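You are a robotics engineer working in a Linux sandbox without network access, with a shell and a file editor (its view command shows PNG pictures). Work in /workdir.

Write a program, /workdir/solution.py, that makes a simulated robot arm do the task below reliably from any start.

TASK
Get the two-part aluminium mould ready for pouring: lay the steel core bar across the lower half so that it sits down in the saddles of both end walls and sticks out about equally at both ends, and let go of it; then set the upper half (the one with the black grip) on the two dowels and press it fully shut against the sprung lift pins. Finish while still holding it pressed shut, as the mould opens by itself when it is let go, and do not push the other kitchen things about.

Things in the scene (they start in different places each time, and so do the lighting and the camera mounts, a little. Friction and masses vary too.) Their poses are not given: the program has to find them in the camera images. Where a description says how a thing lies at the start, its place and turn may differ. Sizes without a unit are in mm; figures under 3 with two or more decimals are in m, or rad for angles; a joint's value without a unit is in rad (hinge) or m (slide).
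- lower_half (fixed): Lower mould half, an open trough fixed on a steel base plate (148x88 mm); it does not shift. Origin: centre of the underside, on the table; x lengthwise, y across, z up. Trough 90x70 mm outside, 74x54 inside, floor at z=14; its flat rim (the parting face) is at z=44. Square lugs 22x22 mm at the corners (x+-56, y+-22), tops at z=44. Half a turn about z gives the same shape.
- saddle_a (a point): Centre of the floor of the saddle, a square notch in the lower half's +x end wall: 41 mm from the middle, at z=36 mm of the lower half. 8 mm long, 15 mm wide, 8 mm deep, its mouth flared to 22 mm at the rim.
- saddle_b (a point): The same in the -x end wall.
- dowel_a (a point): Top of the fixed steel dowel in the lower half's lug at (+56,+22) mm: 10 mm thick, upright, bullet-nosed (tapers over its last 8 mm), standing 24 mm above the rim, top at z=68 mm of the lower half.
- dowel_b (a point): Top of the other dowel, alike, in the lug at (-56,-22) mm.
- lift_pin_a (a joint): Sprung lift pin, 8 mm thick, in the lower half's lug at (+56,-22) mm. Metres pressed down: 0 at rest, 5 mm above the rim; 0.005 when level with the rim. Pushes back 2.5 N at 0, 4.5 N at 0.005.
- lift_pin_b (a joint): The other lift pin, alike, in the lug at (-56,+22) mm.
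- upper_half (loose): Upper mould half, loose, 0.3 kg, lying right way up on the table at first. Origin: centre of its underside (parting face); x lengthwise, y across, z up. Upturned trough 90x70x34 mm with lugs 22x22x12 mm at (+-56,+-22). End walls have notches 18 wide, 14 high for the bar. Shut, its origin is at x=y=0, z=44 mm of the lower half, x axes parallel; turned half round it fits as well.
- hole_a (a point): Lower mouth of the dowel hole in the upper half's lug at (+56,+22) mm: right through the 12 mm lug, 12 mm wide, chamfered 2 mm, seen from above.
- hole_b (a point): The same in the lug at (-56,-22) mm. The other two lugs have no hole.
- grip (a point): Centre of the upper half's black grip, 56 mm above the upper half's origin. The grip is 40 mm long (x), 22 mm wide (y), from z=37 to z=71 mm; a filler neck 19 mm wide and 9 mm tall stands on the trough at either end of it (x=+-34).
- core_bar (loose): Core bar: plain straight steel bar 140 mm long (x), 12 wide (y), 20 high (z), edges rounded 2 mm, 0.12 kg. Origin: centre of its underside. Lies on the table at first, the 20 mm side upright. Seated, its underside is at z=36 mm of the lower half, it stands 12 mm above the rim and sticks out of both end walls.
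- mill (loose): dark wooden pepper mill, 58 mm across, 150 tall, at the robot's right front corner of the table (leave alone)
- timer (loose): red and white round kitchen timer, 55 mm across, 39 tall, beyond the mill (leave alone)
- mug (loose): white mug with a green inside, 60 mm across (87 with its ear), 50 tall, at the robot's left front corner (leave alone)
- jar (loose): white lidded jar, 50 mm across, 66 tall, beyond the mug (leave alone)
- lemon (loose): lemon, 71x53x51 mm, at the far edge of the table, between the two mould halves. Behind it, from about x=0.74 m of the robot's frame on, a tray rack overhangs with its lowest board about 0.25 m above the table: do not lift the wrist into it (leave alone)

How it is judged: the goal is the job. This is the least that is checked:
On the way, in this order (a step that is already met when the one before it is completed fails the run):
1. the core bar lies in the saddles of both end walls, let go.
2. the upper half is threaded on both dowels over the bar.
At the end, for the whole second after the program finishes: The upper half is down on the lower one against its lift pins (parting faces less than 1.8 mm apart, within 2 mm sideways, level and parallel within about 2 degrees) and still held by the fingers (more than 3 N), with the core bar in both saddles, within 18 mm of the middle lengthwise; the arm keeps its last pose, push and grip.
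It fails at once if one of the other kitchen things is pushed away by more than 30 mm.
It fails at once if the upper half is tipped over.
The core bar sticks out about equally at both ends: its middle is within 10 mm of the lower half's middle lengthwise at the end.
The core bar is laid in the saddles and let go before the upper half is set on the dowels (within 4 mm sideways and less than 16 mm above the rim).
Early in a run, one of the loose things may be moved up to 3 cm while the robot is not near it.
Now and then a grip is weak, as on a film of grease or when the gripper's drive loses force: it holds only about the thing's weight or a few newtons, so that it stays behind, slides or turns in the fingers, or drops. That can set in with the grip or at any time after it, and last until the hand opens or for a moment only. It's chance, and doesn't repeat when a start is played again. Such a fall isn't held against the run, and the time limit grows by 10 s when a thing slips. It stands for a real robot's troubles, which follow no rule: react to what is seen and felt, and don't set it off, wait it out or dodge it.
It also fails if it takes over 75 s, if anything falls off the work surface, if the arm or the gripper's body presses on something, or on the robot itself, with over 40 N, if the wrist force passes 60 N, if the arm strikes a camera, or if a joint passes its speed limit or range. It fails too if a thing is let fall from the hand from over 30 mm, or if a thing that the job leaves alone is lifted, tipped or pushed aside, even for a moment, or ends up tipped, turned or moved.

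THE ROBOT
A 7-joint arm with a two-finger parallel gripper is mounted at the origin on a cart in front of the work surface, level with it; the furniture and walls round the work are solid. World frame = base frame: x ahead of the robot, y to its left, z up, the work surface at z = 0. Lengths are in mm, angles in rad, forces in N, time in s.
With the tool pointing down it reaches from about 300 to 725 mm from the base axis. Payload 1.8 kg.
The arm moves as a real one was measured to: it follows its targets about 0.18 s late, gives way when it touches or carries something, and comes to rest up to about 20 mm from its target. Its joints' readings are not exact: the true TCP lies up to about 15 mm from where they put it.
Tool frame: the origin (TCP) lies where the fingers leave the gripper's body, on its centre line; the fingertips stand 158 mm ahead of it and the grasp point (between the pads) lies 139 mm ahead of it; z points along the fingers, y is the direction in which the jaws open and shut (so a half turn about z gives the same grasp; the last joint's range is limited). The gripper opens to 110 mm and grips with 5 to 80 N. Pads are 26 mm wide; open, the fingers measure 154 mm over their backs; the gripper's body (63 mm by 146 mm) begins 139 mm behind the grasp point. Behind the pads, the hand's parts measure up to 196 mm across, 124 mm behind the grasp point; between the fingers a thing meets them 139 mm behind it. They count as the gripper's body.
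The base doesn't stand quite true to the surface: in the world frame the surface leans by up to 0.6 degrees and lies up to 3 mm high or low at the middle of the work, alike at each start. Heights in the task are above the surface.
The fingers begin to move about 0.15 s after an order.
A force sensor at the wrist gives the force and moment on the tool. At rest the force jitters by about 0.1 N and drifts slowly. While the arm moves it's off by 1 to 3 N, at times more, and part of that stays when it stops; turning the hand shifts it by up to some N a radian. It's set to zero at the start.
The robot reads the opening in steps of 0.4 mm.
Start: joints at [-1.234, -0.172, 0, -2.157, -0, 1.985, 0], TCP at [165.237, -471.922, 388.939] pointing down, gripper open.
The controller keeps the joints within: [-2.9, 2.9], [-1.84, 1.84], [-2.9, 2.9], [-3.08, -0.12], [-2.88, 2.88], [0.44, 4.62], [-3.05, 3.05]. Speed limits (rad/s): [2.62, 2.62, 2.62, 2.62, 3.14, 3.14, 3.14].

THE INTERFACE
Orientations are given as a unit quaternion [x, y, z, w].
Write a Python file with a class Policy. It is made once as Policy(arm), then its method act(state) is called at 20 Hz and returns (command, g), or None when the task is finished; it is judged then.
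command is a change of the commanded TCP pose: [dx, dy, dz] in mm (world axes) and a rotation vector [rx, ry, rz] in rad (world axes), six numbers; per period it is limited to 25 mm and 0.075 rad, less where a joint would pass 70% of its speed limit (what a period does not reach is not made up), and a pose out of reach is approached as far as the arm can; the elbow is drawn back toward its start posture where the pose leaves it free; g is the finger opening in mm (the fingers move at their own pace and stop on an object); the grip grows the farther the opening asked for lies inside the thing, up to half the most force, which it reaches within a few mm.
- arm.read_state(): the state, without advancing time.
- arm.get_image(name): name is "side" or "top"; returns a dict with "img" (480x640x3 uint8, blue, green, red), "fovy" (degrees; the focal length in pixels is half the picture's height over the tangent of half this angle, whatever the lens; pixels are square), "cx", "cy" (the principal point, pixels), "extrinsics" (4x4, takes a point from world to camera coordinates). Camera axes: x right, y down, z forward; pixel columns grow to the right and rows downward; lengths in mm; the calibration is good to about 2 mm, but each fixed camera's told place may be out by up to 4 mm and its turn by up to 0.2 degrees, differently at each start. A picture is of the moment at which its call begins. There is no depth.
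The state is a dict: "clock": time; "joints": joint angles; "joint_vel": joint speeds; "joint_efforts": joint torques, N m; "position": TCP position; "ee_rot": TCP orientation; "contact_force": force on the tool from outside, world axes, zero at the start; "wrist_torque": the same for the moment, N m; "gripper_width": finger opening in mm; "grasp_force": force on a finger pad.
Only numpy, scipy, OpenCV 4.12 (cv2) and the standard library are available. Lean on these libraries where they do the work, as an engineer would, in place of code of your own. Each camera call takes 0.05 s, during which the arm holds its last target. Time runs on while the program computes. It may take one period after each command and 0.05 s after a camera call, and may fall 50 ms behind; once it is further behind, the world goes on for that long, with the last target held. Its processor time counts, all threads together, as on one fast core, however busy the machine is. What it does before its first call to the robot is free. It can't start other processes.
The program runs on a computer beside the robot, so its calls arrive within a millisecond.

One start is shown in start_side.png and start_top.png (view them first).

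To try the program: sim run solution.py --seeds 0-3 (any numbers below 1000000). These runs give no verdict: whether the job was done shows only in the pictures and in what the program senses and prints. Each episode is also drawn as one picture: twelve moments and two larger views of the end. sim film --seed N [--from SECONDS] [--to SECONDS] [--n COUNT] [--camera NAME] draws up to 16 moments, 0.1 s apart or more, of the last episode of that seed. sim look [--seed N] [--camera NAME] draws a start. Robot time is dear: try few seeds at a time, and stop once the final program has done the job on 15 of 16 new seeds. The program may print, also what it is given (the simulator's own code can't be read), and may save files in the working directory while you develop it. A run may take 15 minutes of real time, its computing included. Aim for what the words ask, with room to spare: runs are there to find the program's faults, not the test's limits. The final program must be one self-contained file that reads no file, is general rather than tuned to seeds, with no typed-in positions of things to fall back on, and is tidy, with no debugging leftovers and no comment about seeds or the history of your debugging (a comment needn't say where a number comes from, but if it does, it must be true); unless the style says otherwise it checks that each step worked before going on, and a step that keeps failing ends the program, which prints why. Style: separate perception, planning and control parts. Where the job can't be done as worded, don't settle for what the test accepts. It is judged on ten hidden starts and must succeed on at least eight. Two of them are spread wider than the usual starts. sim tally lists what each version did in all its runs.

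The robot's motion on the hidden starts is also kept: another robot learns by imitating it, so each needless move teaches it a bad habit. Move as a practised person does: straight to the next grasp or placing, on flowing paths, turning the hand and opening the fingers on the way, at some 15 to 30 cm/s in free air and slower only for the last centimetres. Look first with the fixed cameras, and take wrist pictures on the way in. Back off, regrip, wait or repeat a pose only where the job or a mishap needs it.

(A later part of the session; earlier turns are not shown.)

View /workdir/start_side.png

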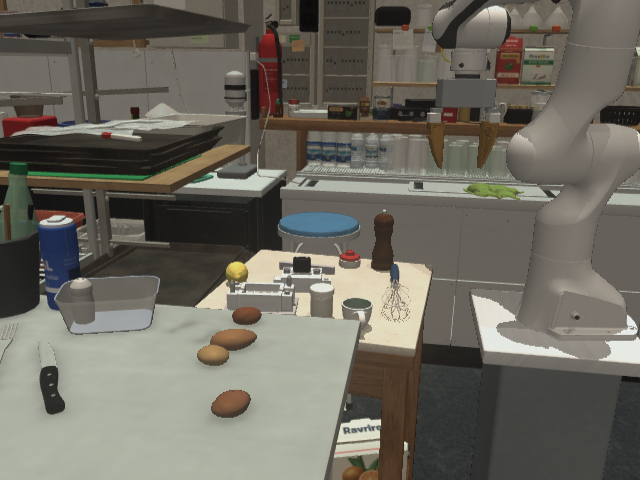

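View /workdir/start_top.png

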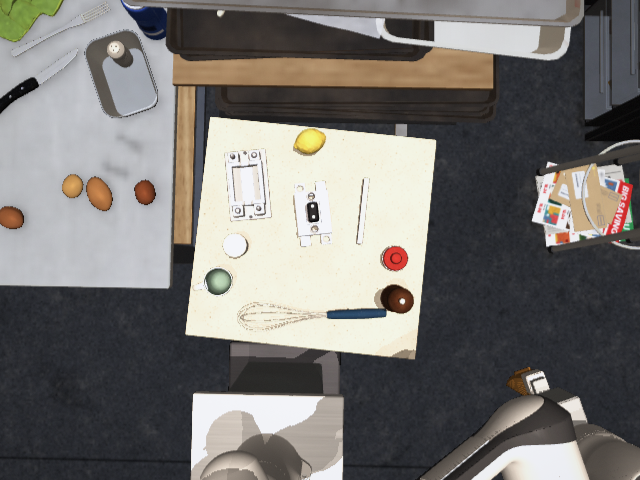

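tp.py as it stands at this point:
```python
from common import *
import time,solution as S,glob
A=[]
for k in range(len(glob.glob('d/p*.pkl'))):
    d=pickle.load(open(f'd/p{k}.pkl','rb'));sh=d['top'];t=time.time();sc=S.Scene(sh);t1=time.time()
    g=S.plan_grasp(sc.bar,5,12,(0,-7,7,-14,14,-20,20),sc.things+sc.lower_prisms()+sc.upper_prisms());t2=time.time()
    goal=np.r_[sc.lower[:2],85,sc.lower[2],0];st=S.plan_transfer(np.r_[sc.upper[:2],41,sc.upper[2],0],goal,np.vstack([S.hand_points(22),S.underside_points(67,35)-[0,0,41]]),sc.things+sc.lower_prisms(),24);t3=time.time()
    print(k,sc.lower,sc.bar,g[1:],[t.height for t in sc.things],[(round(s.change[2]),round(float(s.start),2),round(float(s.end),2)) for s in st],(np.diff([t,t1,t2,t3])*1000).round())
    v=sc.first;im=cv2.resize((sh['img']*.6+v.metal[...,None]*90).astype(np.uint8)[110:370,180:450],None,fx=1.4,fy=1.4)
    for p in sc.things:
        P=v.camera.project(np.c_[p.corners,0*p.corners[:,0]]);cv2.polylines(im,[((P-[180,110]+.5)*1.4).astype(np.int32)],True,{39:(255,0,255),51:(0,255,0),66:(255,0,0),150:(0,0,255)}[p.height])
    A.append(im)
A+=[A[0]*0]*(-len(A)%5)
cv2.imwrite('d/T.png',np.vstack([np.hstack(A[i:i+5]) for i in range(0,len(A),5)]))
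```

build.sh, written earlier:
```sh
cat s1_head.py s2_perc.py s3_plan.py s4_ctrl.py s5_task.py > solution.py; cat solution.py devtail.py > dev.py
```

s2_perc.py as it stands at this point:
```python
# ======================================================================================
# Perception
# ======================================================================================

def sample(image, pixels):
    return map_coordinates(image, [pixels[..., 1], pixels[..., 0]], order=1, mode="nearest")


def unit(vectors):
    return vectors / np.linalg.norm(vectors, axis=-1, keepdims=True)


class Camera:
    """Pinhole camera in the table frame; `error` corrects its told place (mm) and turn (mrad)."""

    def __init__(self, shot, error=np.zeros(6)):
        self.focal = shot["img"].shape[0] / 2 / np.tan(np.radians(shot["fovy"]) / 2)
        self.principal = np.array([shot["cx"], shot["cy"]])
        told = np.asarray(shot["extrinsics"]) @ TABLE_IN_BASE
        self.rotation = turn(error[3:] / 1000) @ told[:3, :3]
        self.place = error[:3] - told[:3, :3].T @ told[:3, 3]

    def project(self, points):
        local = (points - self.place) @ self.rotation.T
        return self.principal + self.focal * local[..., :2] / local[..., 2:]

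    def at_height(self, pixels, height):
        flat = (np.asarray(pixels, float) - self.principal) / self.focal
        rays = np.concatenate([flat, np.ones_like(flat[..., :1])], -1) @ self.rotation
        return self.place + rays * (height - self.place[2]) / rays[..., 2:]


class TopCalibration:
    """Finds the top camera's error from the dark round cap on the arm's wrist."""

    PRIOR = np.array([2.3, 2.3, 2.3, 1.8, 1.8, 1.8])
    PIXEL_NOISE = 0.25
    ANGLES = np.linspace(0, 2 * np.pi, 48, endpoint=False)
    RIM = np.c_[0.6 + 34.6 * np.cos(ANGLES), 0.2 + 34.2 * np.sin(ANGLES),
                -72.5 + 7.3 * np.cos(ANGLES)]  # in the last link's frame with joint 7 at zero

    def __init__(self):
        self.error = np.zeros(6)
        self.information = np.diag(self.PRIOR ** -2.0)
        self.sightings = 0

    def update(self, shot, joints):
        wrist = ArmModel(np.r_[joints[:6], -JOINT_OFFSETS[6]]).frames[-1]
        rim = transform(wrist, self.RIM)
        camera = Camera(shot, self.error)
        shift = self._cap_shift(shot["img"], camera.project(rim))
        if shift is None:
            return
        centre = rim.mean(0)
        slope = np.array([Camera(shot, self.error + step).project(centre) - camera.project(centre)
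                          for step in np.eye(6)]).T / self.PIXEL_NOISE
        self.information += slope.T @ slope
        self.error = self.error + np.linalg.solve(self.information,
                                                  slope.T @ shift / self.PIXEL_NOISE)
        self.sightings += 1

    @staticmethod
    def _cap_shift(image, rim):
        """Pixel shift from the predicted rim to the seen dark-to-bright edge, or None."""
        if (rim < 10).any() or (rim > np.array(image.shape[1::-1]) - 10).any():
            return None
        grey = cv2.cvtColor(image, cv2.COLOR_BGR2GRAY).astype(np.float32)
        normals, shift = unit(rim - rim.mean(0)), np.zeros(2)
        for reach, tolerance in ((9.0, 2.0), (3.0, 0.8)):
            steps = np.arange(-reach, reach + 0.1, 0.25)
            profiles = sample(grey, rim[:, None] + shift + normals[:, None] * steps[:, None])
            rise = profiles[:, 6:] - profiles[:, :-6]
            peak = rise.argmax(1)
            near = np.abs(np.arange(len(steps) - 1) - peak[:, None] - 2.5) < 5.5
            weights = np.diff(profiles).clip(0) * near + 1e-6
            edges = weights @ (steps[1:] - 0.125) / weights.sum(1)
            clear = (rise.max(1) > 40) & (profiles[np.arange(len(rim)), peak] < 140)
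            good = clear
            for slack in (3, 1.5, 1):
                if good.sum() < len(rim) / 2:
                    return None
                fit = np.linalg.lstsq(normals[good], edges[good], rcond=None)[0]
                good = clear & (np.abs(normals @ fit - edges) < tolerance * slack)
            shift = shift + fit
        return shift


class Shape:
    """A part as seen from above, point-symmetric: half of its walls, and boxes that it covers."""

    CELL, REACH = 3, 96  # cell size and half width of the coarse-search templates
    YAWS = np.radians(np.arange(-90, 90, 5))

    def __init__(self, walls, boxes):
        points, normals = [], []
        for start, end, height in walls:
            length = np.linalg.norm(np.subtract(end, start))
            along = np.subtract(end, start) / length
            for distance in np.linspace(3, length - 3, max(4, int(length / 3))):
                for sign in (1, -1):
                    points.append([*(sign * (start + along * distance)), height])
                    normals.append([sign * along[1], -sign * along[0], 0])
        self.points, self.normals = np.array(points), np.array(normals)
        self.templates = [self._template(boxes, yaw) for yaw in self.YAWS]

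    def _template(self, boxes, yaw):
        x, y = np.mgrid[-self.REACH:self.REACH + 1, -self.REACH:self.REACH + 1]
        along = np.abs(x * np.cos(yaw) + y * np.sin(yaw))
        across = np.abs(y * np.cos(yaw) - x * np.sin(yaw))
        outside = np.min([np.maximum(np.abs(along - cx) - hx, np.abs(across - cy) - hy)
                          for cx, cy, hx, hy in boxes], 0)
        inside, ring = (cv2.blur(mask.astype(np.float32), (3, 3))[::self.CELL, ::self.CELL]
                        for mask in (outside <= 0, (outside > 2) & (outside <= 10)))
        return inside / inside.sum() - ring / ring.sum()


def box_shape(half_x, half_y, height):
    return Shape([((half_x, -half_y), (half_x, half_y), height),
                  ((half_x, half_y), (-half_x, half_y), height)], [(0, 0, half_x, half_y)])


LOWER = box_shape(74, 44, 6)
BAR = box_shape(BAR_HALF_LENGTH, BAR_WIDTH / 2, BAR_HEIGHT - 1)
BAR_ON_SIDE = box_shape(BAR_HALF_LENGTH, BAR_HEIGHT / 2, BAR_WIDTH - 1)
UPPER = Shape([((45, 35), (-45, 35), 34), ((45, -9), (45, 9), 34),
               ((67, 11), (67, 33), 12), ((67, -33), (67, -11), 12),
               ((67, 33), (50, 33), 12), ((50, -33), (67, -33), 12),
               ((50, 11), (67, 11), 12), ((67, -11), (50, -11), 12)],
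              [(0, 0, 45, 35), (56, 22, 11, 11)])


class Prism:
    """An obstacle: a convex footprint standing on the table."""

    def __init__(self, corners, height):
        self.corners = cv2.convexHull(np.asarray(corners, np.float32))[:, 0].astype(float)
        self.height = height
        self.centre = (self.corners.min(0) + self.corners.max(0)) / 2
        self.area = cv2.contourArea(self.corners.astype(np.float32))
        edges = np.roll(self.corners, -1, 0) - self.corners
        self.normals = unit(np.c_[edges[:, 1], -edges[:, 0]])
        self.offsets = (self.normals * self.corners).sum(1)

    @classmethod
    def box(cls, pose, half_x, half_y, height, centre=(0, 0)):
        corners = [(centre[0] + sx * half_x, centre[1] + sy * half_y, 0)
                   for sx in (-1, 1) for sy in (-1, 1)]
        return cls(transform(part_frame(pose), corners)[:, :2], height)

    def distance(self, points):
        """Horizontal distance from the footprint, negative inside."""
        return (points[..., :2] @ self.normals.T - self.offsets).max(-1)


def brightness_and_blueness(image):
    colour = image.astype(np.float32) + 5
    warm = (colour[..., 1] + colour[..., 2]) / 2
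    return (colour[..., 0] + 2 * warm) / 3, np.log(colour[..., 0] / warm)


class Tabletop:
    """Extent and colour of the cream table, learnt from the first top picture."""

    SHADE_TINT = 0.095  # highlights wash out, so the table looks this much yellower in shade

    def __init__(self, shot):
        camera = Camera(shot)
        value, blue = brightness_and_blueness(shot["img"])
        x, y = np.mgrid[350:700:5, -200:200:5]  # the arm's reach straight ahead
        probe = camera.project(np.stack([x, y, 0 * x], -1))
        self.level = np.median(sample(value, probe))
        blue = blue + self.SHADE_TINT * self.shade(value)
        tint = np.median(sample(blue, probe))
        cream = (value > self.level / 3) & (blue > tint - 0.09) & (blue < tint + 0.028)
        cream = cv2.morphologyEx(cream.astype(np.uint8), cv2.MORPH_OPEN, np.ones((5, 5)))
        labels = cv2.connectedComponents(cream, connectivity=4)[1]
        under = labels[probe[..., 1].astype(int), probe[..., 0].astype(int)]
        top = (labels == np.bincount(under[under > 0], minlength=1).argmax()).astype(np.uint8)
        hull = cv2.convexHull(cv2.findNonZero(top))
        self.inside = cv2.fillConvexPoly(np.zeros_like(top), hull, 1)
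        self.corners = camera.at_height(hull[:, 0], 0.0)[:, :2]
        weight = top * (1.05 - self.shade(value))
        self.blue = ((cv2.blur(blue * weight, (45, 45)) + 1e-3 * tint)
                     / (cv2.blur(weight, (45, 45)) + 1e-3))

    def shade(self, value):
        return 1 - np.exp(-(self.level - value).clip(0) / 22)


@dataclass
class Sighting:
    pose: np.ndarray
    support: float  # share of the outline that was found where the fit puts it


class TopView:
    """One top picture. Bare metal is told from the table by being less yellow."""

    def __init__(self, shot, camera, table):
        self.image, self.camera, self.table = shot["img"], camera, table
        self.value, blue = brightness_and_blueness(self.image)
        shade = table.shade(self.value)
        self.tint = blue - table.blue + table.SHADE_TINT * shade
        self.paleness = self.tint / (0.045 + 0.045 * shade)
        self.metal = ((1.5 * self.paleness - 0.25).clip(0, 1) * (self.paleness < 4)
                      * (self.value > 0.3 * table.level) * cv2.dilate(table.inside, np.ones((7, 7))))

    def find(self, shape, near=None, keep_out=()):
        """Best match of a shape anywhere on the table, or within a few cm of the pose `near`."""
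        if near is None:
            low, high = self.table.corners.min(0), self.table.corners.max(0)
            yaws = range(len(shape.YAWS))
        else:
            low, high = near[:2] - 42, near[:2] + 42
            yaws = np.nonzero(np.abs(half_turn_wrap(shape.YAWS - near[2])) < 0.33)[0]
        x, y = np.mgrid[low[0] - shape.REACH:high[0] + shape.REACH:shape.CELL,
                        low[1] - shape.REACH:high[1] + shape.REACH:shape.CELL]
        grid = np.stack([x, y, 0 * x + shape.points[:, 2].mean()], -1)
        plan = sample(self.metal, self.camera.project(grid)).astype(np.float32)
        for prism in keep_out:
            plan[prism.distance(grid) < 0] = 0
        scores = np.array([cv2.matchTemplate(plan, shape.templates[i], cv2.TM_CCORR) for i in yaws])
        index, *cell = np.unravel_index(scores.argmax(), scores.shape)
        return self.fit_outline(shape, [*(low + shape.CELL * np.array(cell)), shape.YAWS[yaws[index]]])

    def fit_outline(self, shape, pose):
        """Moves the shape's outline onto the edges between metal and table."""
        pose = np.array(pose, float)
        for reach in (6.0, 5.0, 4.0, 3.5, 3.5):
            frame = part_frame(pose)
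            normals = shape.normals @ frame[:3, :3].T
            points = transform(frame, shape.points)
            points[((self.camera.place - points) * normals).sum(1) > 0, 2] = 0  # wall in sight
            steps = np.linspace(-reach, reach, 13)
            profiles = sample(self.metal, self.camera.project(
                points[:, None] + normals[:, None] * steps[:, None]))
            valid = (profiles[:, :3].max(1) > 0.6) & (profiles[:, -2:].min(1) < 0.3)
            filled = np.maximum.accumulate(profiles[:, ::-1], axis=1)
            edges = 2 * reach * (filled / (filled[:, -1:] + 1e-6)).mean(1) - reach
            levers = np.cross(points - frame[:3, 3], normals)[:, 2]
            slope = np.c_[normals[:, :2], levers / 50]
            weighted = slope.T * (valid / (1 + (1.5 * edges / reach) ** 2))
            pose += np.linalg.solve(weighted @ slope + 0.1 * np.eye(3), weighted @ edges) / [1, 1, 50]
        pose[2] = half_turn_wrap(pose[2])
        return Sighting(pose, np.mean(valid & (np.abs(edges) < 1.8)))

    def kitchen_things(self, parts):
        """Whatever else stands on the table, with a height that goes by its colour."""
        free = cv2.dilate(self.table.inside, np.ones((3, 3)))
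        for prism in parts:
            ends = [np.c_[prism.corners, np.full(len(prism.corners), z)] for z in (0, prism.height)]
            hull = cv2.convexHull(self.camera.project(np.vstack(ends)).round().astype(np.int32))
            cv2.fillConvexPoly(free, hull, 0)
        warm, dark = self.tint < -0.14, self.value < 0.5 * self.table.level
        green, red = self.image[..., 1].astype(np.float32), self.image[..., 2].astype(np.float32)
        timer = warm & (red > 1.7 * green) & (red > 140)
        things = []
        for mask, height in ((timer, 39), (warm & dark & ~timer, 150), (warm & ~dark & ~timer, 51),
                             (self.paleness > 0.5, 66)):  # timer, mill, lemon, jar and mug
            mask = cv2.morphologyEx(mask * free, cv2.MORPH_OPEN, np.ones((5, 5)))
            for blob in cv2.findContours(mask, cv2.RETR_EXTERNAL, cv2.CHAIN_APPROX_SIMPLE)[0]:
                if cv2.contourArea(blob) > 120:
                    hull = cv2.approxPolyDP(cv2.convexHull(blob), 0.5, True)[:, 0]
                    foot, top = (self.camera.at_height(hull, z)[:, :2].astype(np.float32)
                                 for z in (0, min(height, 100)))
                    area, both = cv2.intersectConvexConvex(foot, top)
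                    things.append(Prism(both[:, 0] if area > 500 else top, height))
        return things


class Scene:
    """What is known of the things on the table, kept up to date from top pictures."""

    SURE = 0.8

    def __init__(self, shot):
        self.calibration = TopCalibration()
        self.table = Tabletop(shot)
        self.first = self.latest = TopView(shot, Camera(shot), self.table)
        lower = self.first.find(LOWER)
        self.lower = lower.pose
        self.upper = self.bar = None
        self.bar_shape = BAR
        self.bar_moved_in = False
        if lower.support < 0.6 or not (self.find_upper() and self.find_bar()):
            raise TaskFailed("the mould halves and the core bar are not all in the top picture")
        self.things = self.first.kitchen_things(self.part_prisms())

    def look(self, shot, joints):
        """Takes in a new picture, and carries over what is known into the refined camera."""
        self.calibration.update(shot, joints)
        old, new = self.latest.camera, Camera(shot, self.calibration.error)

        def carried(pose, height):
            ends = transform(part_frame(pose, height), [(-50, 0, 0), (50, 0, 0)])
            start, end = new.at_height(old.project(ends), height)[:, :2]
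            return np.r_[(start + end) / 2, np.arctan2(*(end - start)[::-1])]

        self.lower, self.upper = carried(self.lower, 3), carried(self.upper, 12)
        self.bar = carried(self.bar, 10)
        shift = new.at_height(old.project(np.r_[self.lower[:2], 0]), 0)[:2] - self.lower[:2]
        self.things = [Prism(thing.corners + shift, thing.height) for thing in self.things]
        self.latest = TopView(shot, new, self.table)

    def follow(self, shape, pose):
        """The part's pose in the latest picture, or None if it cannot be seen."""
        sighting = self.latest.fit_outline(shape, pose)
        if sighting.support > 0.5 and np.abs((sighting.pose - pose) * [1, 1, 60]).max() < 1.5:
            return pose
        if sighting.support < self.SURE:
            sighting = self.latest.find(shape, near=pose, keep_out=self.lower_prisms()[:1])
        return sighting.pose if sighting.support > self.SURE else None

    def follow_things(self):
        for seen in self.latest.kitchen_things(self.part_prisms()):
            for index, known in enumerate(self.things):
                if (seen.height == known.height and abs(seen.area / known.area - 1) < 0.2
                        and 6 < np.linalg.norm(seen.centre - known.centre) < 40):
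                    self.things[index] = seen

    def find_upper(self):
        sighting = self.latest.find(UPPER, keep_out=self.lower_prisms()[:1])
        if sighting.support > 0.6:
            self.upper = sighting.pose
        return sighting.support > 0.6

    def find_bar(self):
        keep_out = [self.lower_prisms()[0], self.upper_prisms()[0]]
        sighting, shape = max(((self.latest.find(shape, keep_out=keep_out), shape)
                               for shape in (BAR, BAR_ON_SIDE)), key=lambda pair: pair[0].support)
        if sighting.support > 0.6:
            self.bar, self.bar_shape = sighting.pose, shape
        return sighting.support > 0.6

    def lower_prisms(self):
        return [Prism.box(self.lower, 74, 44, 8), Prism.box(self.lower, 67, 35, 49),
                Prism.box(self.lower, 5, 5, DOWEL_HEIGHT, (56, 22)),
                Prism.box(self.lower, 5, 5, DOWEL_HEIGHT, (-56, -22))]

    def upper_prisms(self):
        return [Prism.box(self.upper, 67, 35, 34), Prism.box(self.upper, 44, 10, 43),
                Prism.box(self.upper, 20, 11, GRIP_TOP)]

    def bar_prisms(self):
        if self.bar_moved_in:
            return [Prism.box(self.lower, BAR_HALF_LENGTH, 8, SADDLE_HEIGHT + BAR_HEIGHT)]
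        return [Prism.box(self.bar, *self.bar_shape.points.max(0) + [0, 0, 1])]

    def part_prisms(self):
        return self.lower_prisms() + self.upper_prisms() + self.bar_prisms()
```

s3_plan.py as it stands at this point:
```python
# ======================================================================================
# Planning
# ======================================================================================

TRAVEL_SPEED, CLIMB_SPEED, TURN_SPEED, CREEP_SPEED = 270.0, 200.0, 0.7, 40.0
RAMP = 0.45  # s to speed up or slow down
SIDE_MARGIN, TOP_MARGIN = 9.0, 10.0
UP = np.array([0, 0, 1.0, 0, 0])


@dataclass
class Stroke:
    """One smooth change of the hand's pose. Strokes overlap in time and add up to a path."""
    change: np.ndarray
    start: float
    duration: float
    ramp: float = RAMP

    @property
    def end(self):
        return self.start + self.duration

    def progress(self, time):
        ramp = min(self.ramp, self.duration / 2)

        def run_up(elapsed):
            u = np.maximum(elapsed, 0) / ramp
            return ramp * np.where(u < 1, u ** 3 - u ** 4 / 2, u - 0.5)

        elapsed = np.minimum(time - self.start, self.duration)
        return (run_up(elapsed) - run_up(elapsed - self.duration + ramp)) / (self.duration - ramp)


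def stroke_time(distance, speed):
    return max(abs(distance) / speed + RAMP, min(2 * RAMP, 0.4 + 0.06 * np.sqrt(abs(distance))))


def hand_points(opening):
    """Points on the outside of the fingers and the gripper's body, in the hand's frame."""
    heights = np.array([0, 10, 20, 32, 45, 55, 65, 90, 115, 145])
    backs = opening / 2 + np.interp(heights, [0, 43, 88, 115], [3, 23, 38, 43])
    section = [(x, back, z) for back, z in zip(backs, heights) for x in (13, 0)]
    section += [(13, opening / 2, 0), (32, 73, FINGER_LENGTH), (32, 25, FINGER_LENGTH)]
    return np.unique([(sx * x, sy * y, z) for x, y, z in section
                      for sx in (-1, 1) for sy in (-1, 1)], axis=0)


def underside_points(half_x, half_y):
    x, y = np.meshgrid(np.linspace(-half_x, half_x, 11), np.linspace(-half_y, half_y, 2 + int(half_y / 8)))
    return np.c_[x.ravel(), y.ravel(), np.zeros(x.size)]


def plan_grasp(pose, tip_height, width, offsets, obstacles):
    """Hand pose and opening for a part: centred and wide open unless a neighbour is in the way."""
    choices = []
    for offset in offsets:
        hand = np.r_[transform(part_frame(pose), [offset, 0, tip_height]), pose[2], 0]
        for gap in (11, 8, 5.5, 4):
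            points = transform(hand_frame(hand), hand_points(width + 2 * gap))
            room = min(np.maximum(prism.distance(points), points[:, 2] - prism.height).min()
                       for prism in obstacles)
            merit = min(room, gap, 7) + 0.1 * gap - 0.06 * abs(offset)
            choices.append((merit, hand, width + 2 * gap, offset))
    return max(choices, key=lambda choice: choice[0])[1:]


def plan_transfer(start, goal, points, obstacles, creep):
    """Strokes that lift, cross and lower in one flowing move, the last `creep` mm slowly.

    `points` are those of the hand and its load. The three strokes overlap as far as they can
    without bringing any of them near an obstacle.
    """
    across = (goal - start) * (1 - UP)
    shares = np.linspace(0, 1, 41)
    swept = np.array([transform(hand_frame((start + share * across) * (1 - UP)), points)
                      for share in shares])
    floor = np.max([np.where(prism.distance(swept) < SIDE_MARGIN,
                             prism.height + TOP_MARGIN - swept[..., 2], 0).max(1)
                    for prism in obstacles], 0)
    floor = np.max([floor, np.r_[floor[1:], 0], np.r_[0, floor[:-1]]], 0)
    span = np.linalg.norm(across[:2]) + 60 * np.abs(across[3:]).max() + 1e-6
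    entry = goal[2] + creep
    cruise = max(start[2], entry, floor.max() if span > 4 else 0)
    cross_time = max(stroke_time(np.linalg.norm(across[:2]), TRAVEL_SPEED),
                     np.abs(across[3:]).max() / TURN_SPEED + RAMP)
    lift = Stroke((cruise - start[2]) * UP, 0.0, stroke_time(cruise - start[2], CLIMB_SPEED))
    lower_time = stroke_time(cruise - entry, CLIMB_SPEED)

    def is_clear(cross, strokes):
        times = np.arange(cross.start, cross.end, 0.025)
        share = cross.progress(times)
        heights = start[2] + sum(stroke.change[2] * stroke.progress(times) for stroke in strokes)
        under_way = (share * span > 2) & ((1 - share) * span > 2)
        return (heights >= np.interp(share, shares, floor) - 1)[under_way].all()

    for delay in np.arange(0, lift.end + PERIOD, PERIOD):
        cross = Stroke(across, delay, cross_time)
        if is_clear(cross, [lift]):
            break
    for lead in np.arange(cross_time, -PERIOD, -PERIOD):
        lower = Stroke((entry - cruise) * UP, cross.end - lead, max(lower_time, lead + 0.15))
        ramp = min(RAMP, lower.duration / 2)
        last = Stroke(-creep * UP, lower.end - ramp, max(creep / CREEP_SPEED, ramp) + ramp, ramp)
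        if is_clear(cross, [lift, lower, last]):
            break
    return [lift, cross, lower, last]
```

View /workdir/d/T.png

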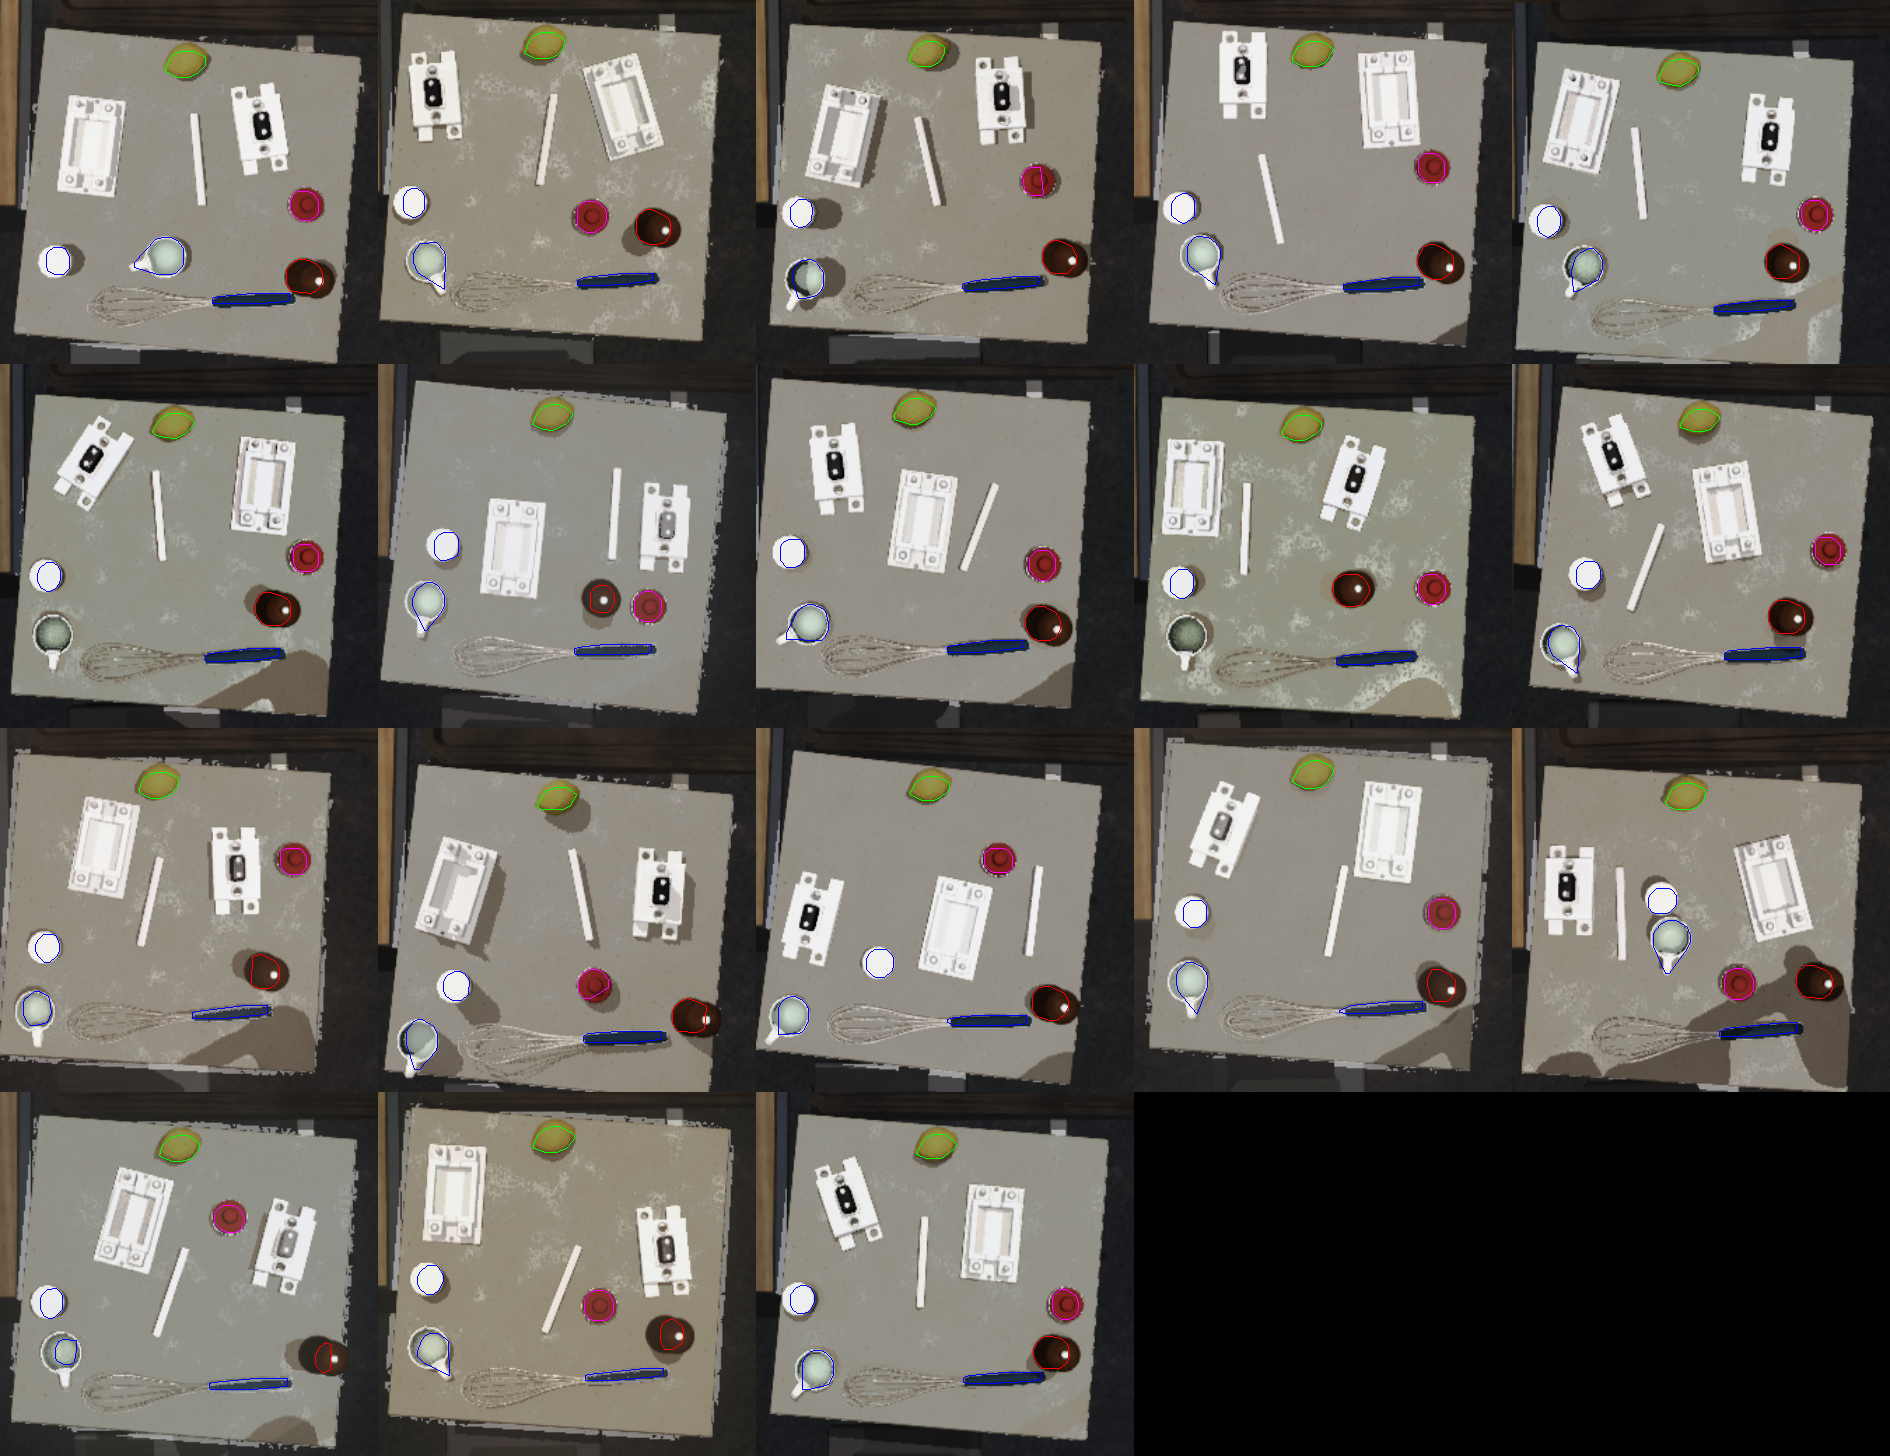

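```bash
cd /workdir; python3 - <<'E'
s=open('s2_perc.py').read()
a=s.index("        warm, dark = self.tint");b=s.index("class Scene:")
s=s[:a]+'''        green, red = self.image[..., 1].astype(np.float32), self.image[..., 2].astype(np.float32)
        level = self.value / self.table.level
        timer = (red > 1.7 * green) & (red > 150)
        white = (self.paleness > 0.5) | (green > 1.1 * red)
        mill = ((self.tint < -0.08) & (level < 0.5) | (level < 0.36)) & ~timer & ~white
        lemon = (self.tint < -0.2) & (level >= 0.5) & ~timer
        angles = np.linspace(0, 2 * np.pi, 12, endpoint=False)
        things = []
        for mask, radius, widest_at, height in ((timer, 28, 22, 39), (mill, 31, 70, 150),
                                                (lemon, 27, 25, 51), (white, 26, 58, 66)):
            mask = cv2.morphologyEx(mask * free, cv2.MORPH_OPEN, np.ones((5, 5)))
            for blob in cv2.findContours(mask, cv2.RETR_EXTERNAL, cv2.CHAIN_APPROX_SIMPLE)[0]:
                if cv2.contourArea(blob) > 120:
                    hull = cv2.approxPolyDP(cv2.convexHull(blob), 0.5, True)[:, 0]
                    outline = self.camera.at_height(hull, widest_at)[:, :2]
                    disc = Prism(outline, height).centre + radius * np.c_[np.cos(angles), np.sin(angles)]
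                    things.append(Prism(np.vstack([outline, disc]), height))
        return things


'''+s[b:]
open('s2_perc.py','w').write(s)
s=open('s3_plan.py').read().replace("np.arange(0, lift.end + PERIOD, PERIOD)","np.arange(0.2 if cruise > start[2] else 0, lift.end + PERIOD, PERIOD)")
open('s3_plan.py','w').write(s)
E
sh build.sh; OMP_NUM_THREADS=1 python3 tp.py | cut -c1-150; sim run dev.py --seeds 0
```

View /workdir/d/T.png

```text
0 [559.76   64.662  -0.116] [539.049 -97.662   0.092] (34, 0) [39, 150, 51, 66, 66, 66] [(78, 0.0, 0.9), (0, 0.2, 1.6), (-10, 1.35, 1.94), (-24, 1.64,
1 [ 586.033 -192.151    0.269] [537.873 -75.224  -0.175] (34, 0) [39, 150, 51, 66, 66, 66] [(78, 0.0, 0.9), (0, 0.2, 1.7), (-10, 1.45, 2.04), (-24, 1.
2 [564.633  60.019  -0.244] [520.212 -70.646   0.195] (34, 0) [39, 150, 51, 66, 66, 66] [(78, 0.0, 0.9), (0, 0.2, 1.58), (-10, 1.3, 1.89), (-24, 1.59,
3 [ 611.6   -199.657    0.049] [459.436 -16.206   0.204] (34, 0) [39, 150, 51, 66, 66, 66] [(78, 0.0, 0.9), (0, 0.3, 1.59), (-10, 1.3, 1.89), (-24, 1.
4 [609.862  72.393  -0.254] [526.768 -13.553   0.07 ] (34, 0) [39, 150, 51, 66, 66, 66] [(78, 0.0, 0.9), (0, 0.2, 1.7), (-10, 1.45, 2.04), (-24, 1.74,
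5 [ 586.604 -217.934   -0.131] [542.064 -54.501   0.06 ] (34, 0) [39, 150, 51, 66, 66, 66] [(78, 0.0, 0.9), (0, 0.3, 1.74), (-10, 1.45, 2.04), (-24, 1
6 [479.84  -23.377  -0.074] [ 535.653 -179.085   -0.045] (34, 0) [39, 150, 51, 66, 66, 66] [(160, 0.0, 1.25), (0, 0.75, 2.07), (-92, 1.5, 2.41), (-24,
7 [519.072 -87.947  -0.163] [ 507.99  -173.259   -0.382] (34, 0) [39, 150, 51, 66, 66, 66] [(78, 0.0, 0.9), (0, 0.3, 1.31), (-10, 1.05, 1.64), (-24, 1
8 [594.424  91.111  -0.079] [527.731  11.301  -0.064] (34, 0) [39, 150, 51, 66, 66, 66] [(78, 0.0, 0.9), (0, 0.3, 1.67), (-10, 1.4, 1.99), (-24, 1.69,
9 [ 548.881 -121.037    0.164] [461.475   2.667  -0.345] (34, 0) [39, 150, 51, 66, 66, 66] [(78, 0.0, 0.9), (0, 0.2, 1.36), (-10, 1.1, 1.69), (-24, 1.
10 [588.593  10.934  -0.212] [501.296 -59.161  -0.245] (34, 0) [39, 150, 51, 66, 66, 66] [(78, 0.0, 0.9), (0, 0.2, 1.42), (-10, 1.15, 1.74), (-24, 1.4
11 [539.229  73.816  -0.282] [ 532.894 -115.584    0.198] (34, 0) [39, 150, 51, 66, 66, 66] [(78, 0.0, 0.9), (0, 0.2, 1.78), (-10, 1.5, 2.09), (-24, 1
12 [ 467.131 -121.537   -0.195] [ 495.805 -242.033   -0.102] (34, 0) [39, 150, 51, 66, 66, 66] [(78, 0.0, 0.9), (0, 0.35, 1.62), (-10, 1.35, 1.94), (-
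13 [ 596.241 -191.376   -0.145] [ 476.584 -110.281   -0.21 ] (34, 0) [39, 150, 51, 66, 66, 66] [(78, 0.0, 0.9), (0, 0.2, 1.57), (-10, 1.3, 1.89), (-24
14 [ 538.442 -203.19     0.216] [504.822  27.531   0.012] (23.0, -20) [39, 150, 51, 66, 66, 66] [(78, 0.0, 0.9), (0, 0.25, 1.84), (-10, 1.55, 2.14), (
15 [573.624  -5.801  -0.272] [462.951 -62.196  -0.332] (34, 0) [39, 150, 51, 66, 66, 66] [(78, 0.0, 0.9), (0, 0.25, 1.56), (-10, 1.3, 1.89), (-24, 1.5
16 [601.602  74.337  -0.079] [453.255 -85.149  -0.397] (23.0, -7) [39, 150, 51, 66, 66, 66] [(78, 0.0, 0.9), (0, 0.2, 1.86), (-10, 1.6, 2.19), (-24, 1
17 [ 547.98  -169.358   -0.092] [502.612 -60.249  -0.054] (34, 0) [39, 150, 51, 66, 66, 66] [(78, 0.0, 0.9), (0, 0.2, 1.5), (-10, 1.25, 1.84), (-24, 1
seed 0: ran (15.47 s, 0.07 s of it while the program computed)
  peaks (forces smoothed over 0.04 s; joint_speed as a share of its limit): {'wrist_N': 18.29, 'joint_speed': 0.31}
  printed:
    bar [539.05 -97.66   5.     0.09   0.  ] 34 0
    0.87 [ 586.68 -191.17    0.15] [539.05 -97.66   0.09] [0. 0. 0. 0. 0. 0.] [ 0. -0. -0. -0.  0.]
    1.22 [ 585.16 -192.47    0.15] [537.52 -98.94   0.09] [-0.9 -0.7  0.4  0.5 -0.4 -0.1] [-1.5 -1.3  0.  -0.   0. ]
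    1.57 [ 584.8  -192.24    0.15] [537.12 -98.74   0.09] [-1.1 -0.6  0.2  0.6 -0.3  0.5] [-0.4  0.2  0.   0.   0. ]
    1.92 [ 584.34 -191.9     0.15] [536.59 -98.46   0.09] [-1.1 -0.7  0.1  1.  -0.1  1.3] [-0.5  0.3  0.   0.   0. ]
    2.27 None None [-1.1 -0.8  0.3  1.3  0.2  1.9] [-0.3  0.3 -0.   0.   0. ]
    2.62 [ 583.9  -191.25    0.15] None [-1.  -0.9  0.4  1.5  0.5  2.3] [-0.2  0.3  0.   0.   0. ]
    bar at [558.03  63.76  40.85  -0.11  -0.  ] [556.39  64.55  38.    -0.11   0.  ]
    upper [ 583.9  -191.25   41.      0.15    0.  ] 44 0
    7.22 [ 583.87 -191.27    0.15] None [-1.  -0.8  0.3  1.5  0.4  2.6] [-0. -0. -0.  0.  0.]
    7.57 [ 583.85 -191.27    0.15] None [-1.1 -0.8  0.2  1.5  0.4  2.7] [-0.  0.  0.  0.  0.]
    7.92 None None [-1.1 -0.9  0.2  1.5  0.5  2.7] [-0.  0.  0.  0.  0.]
    8.27 None None [-1.  -1.   0.1  1.6  0.6  2.7] [-0.1  0.1 -0.   0.   0. ]
    upper at [556.35  63.71  84.88  -0.11  -0.  ] [556.14  64.59  85.    -0.11   0.  ]
    log r0
seed 0 drawn, picture: /workdir/pics/film_22_0.png
1 run
```

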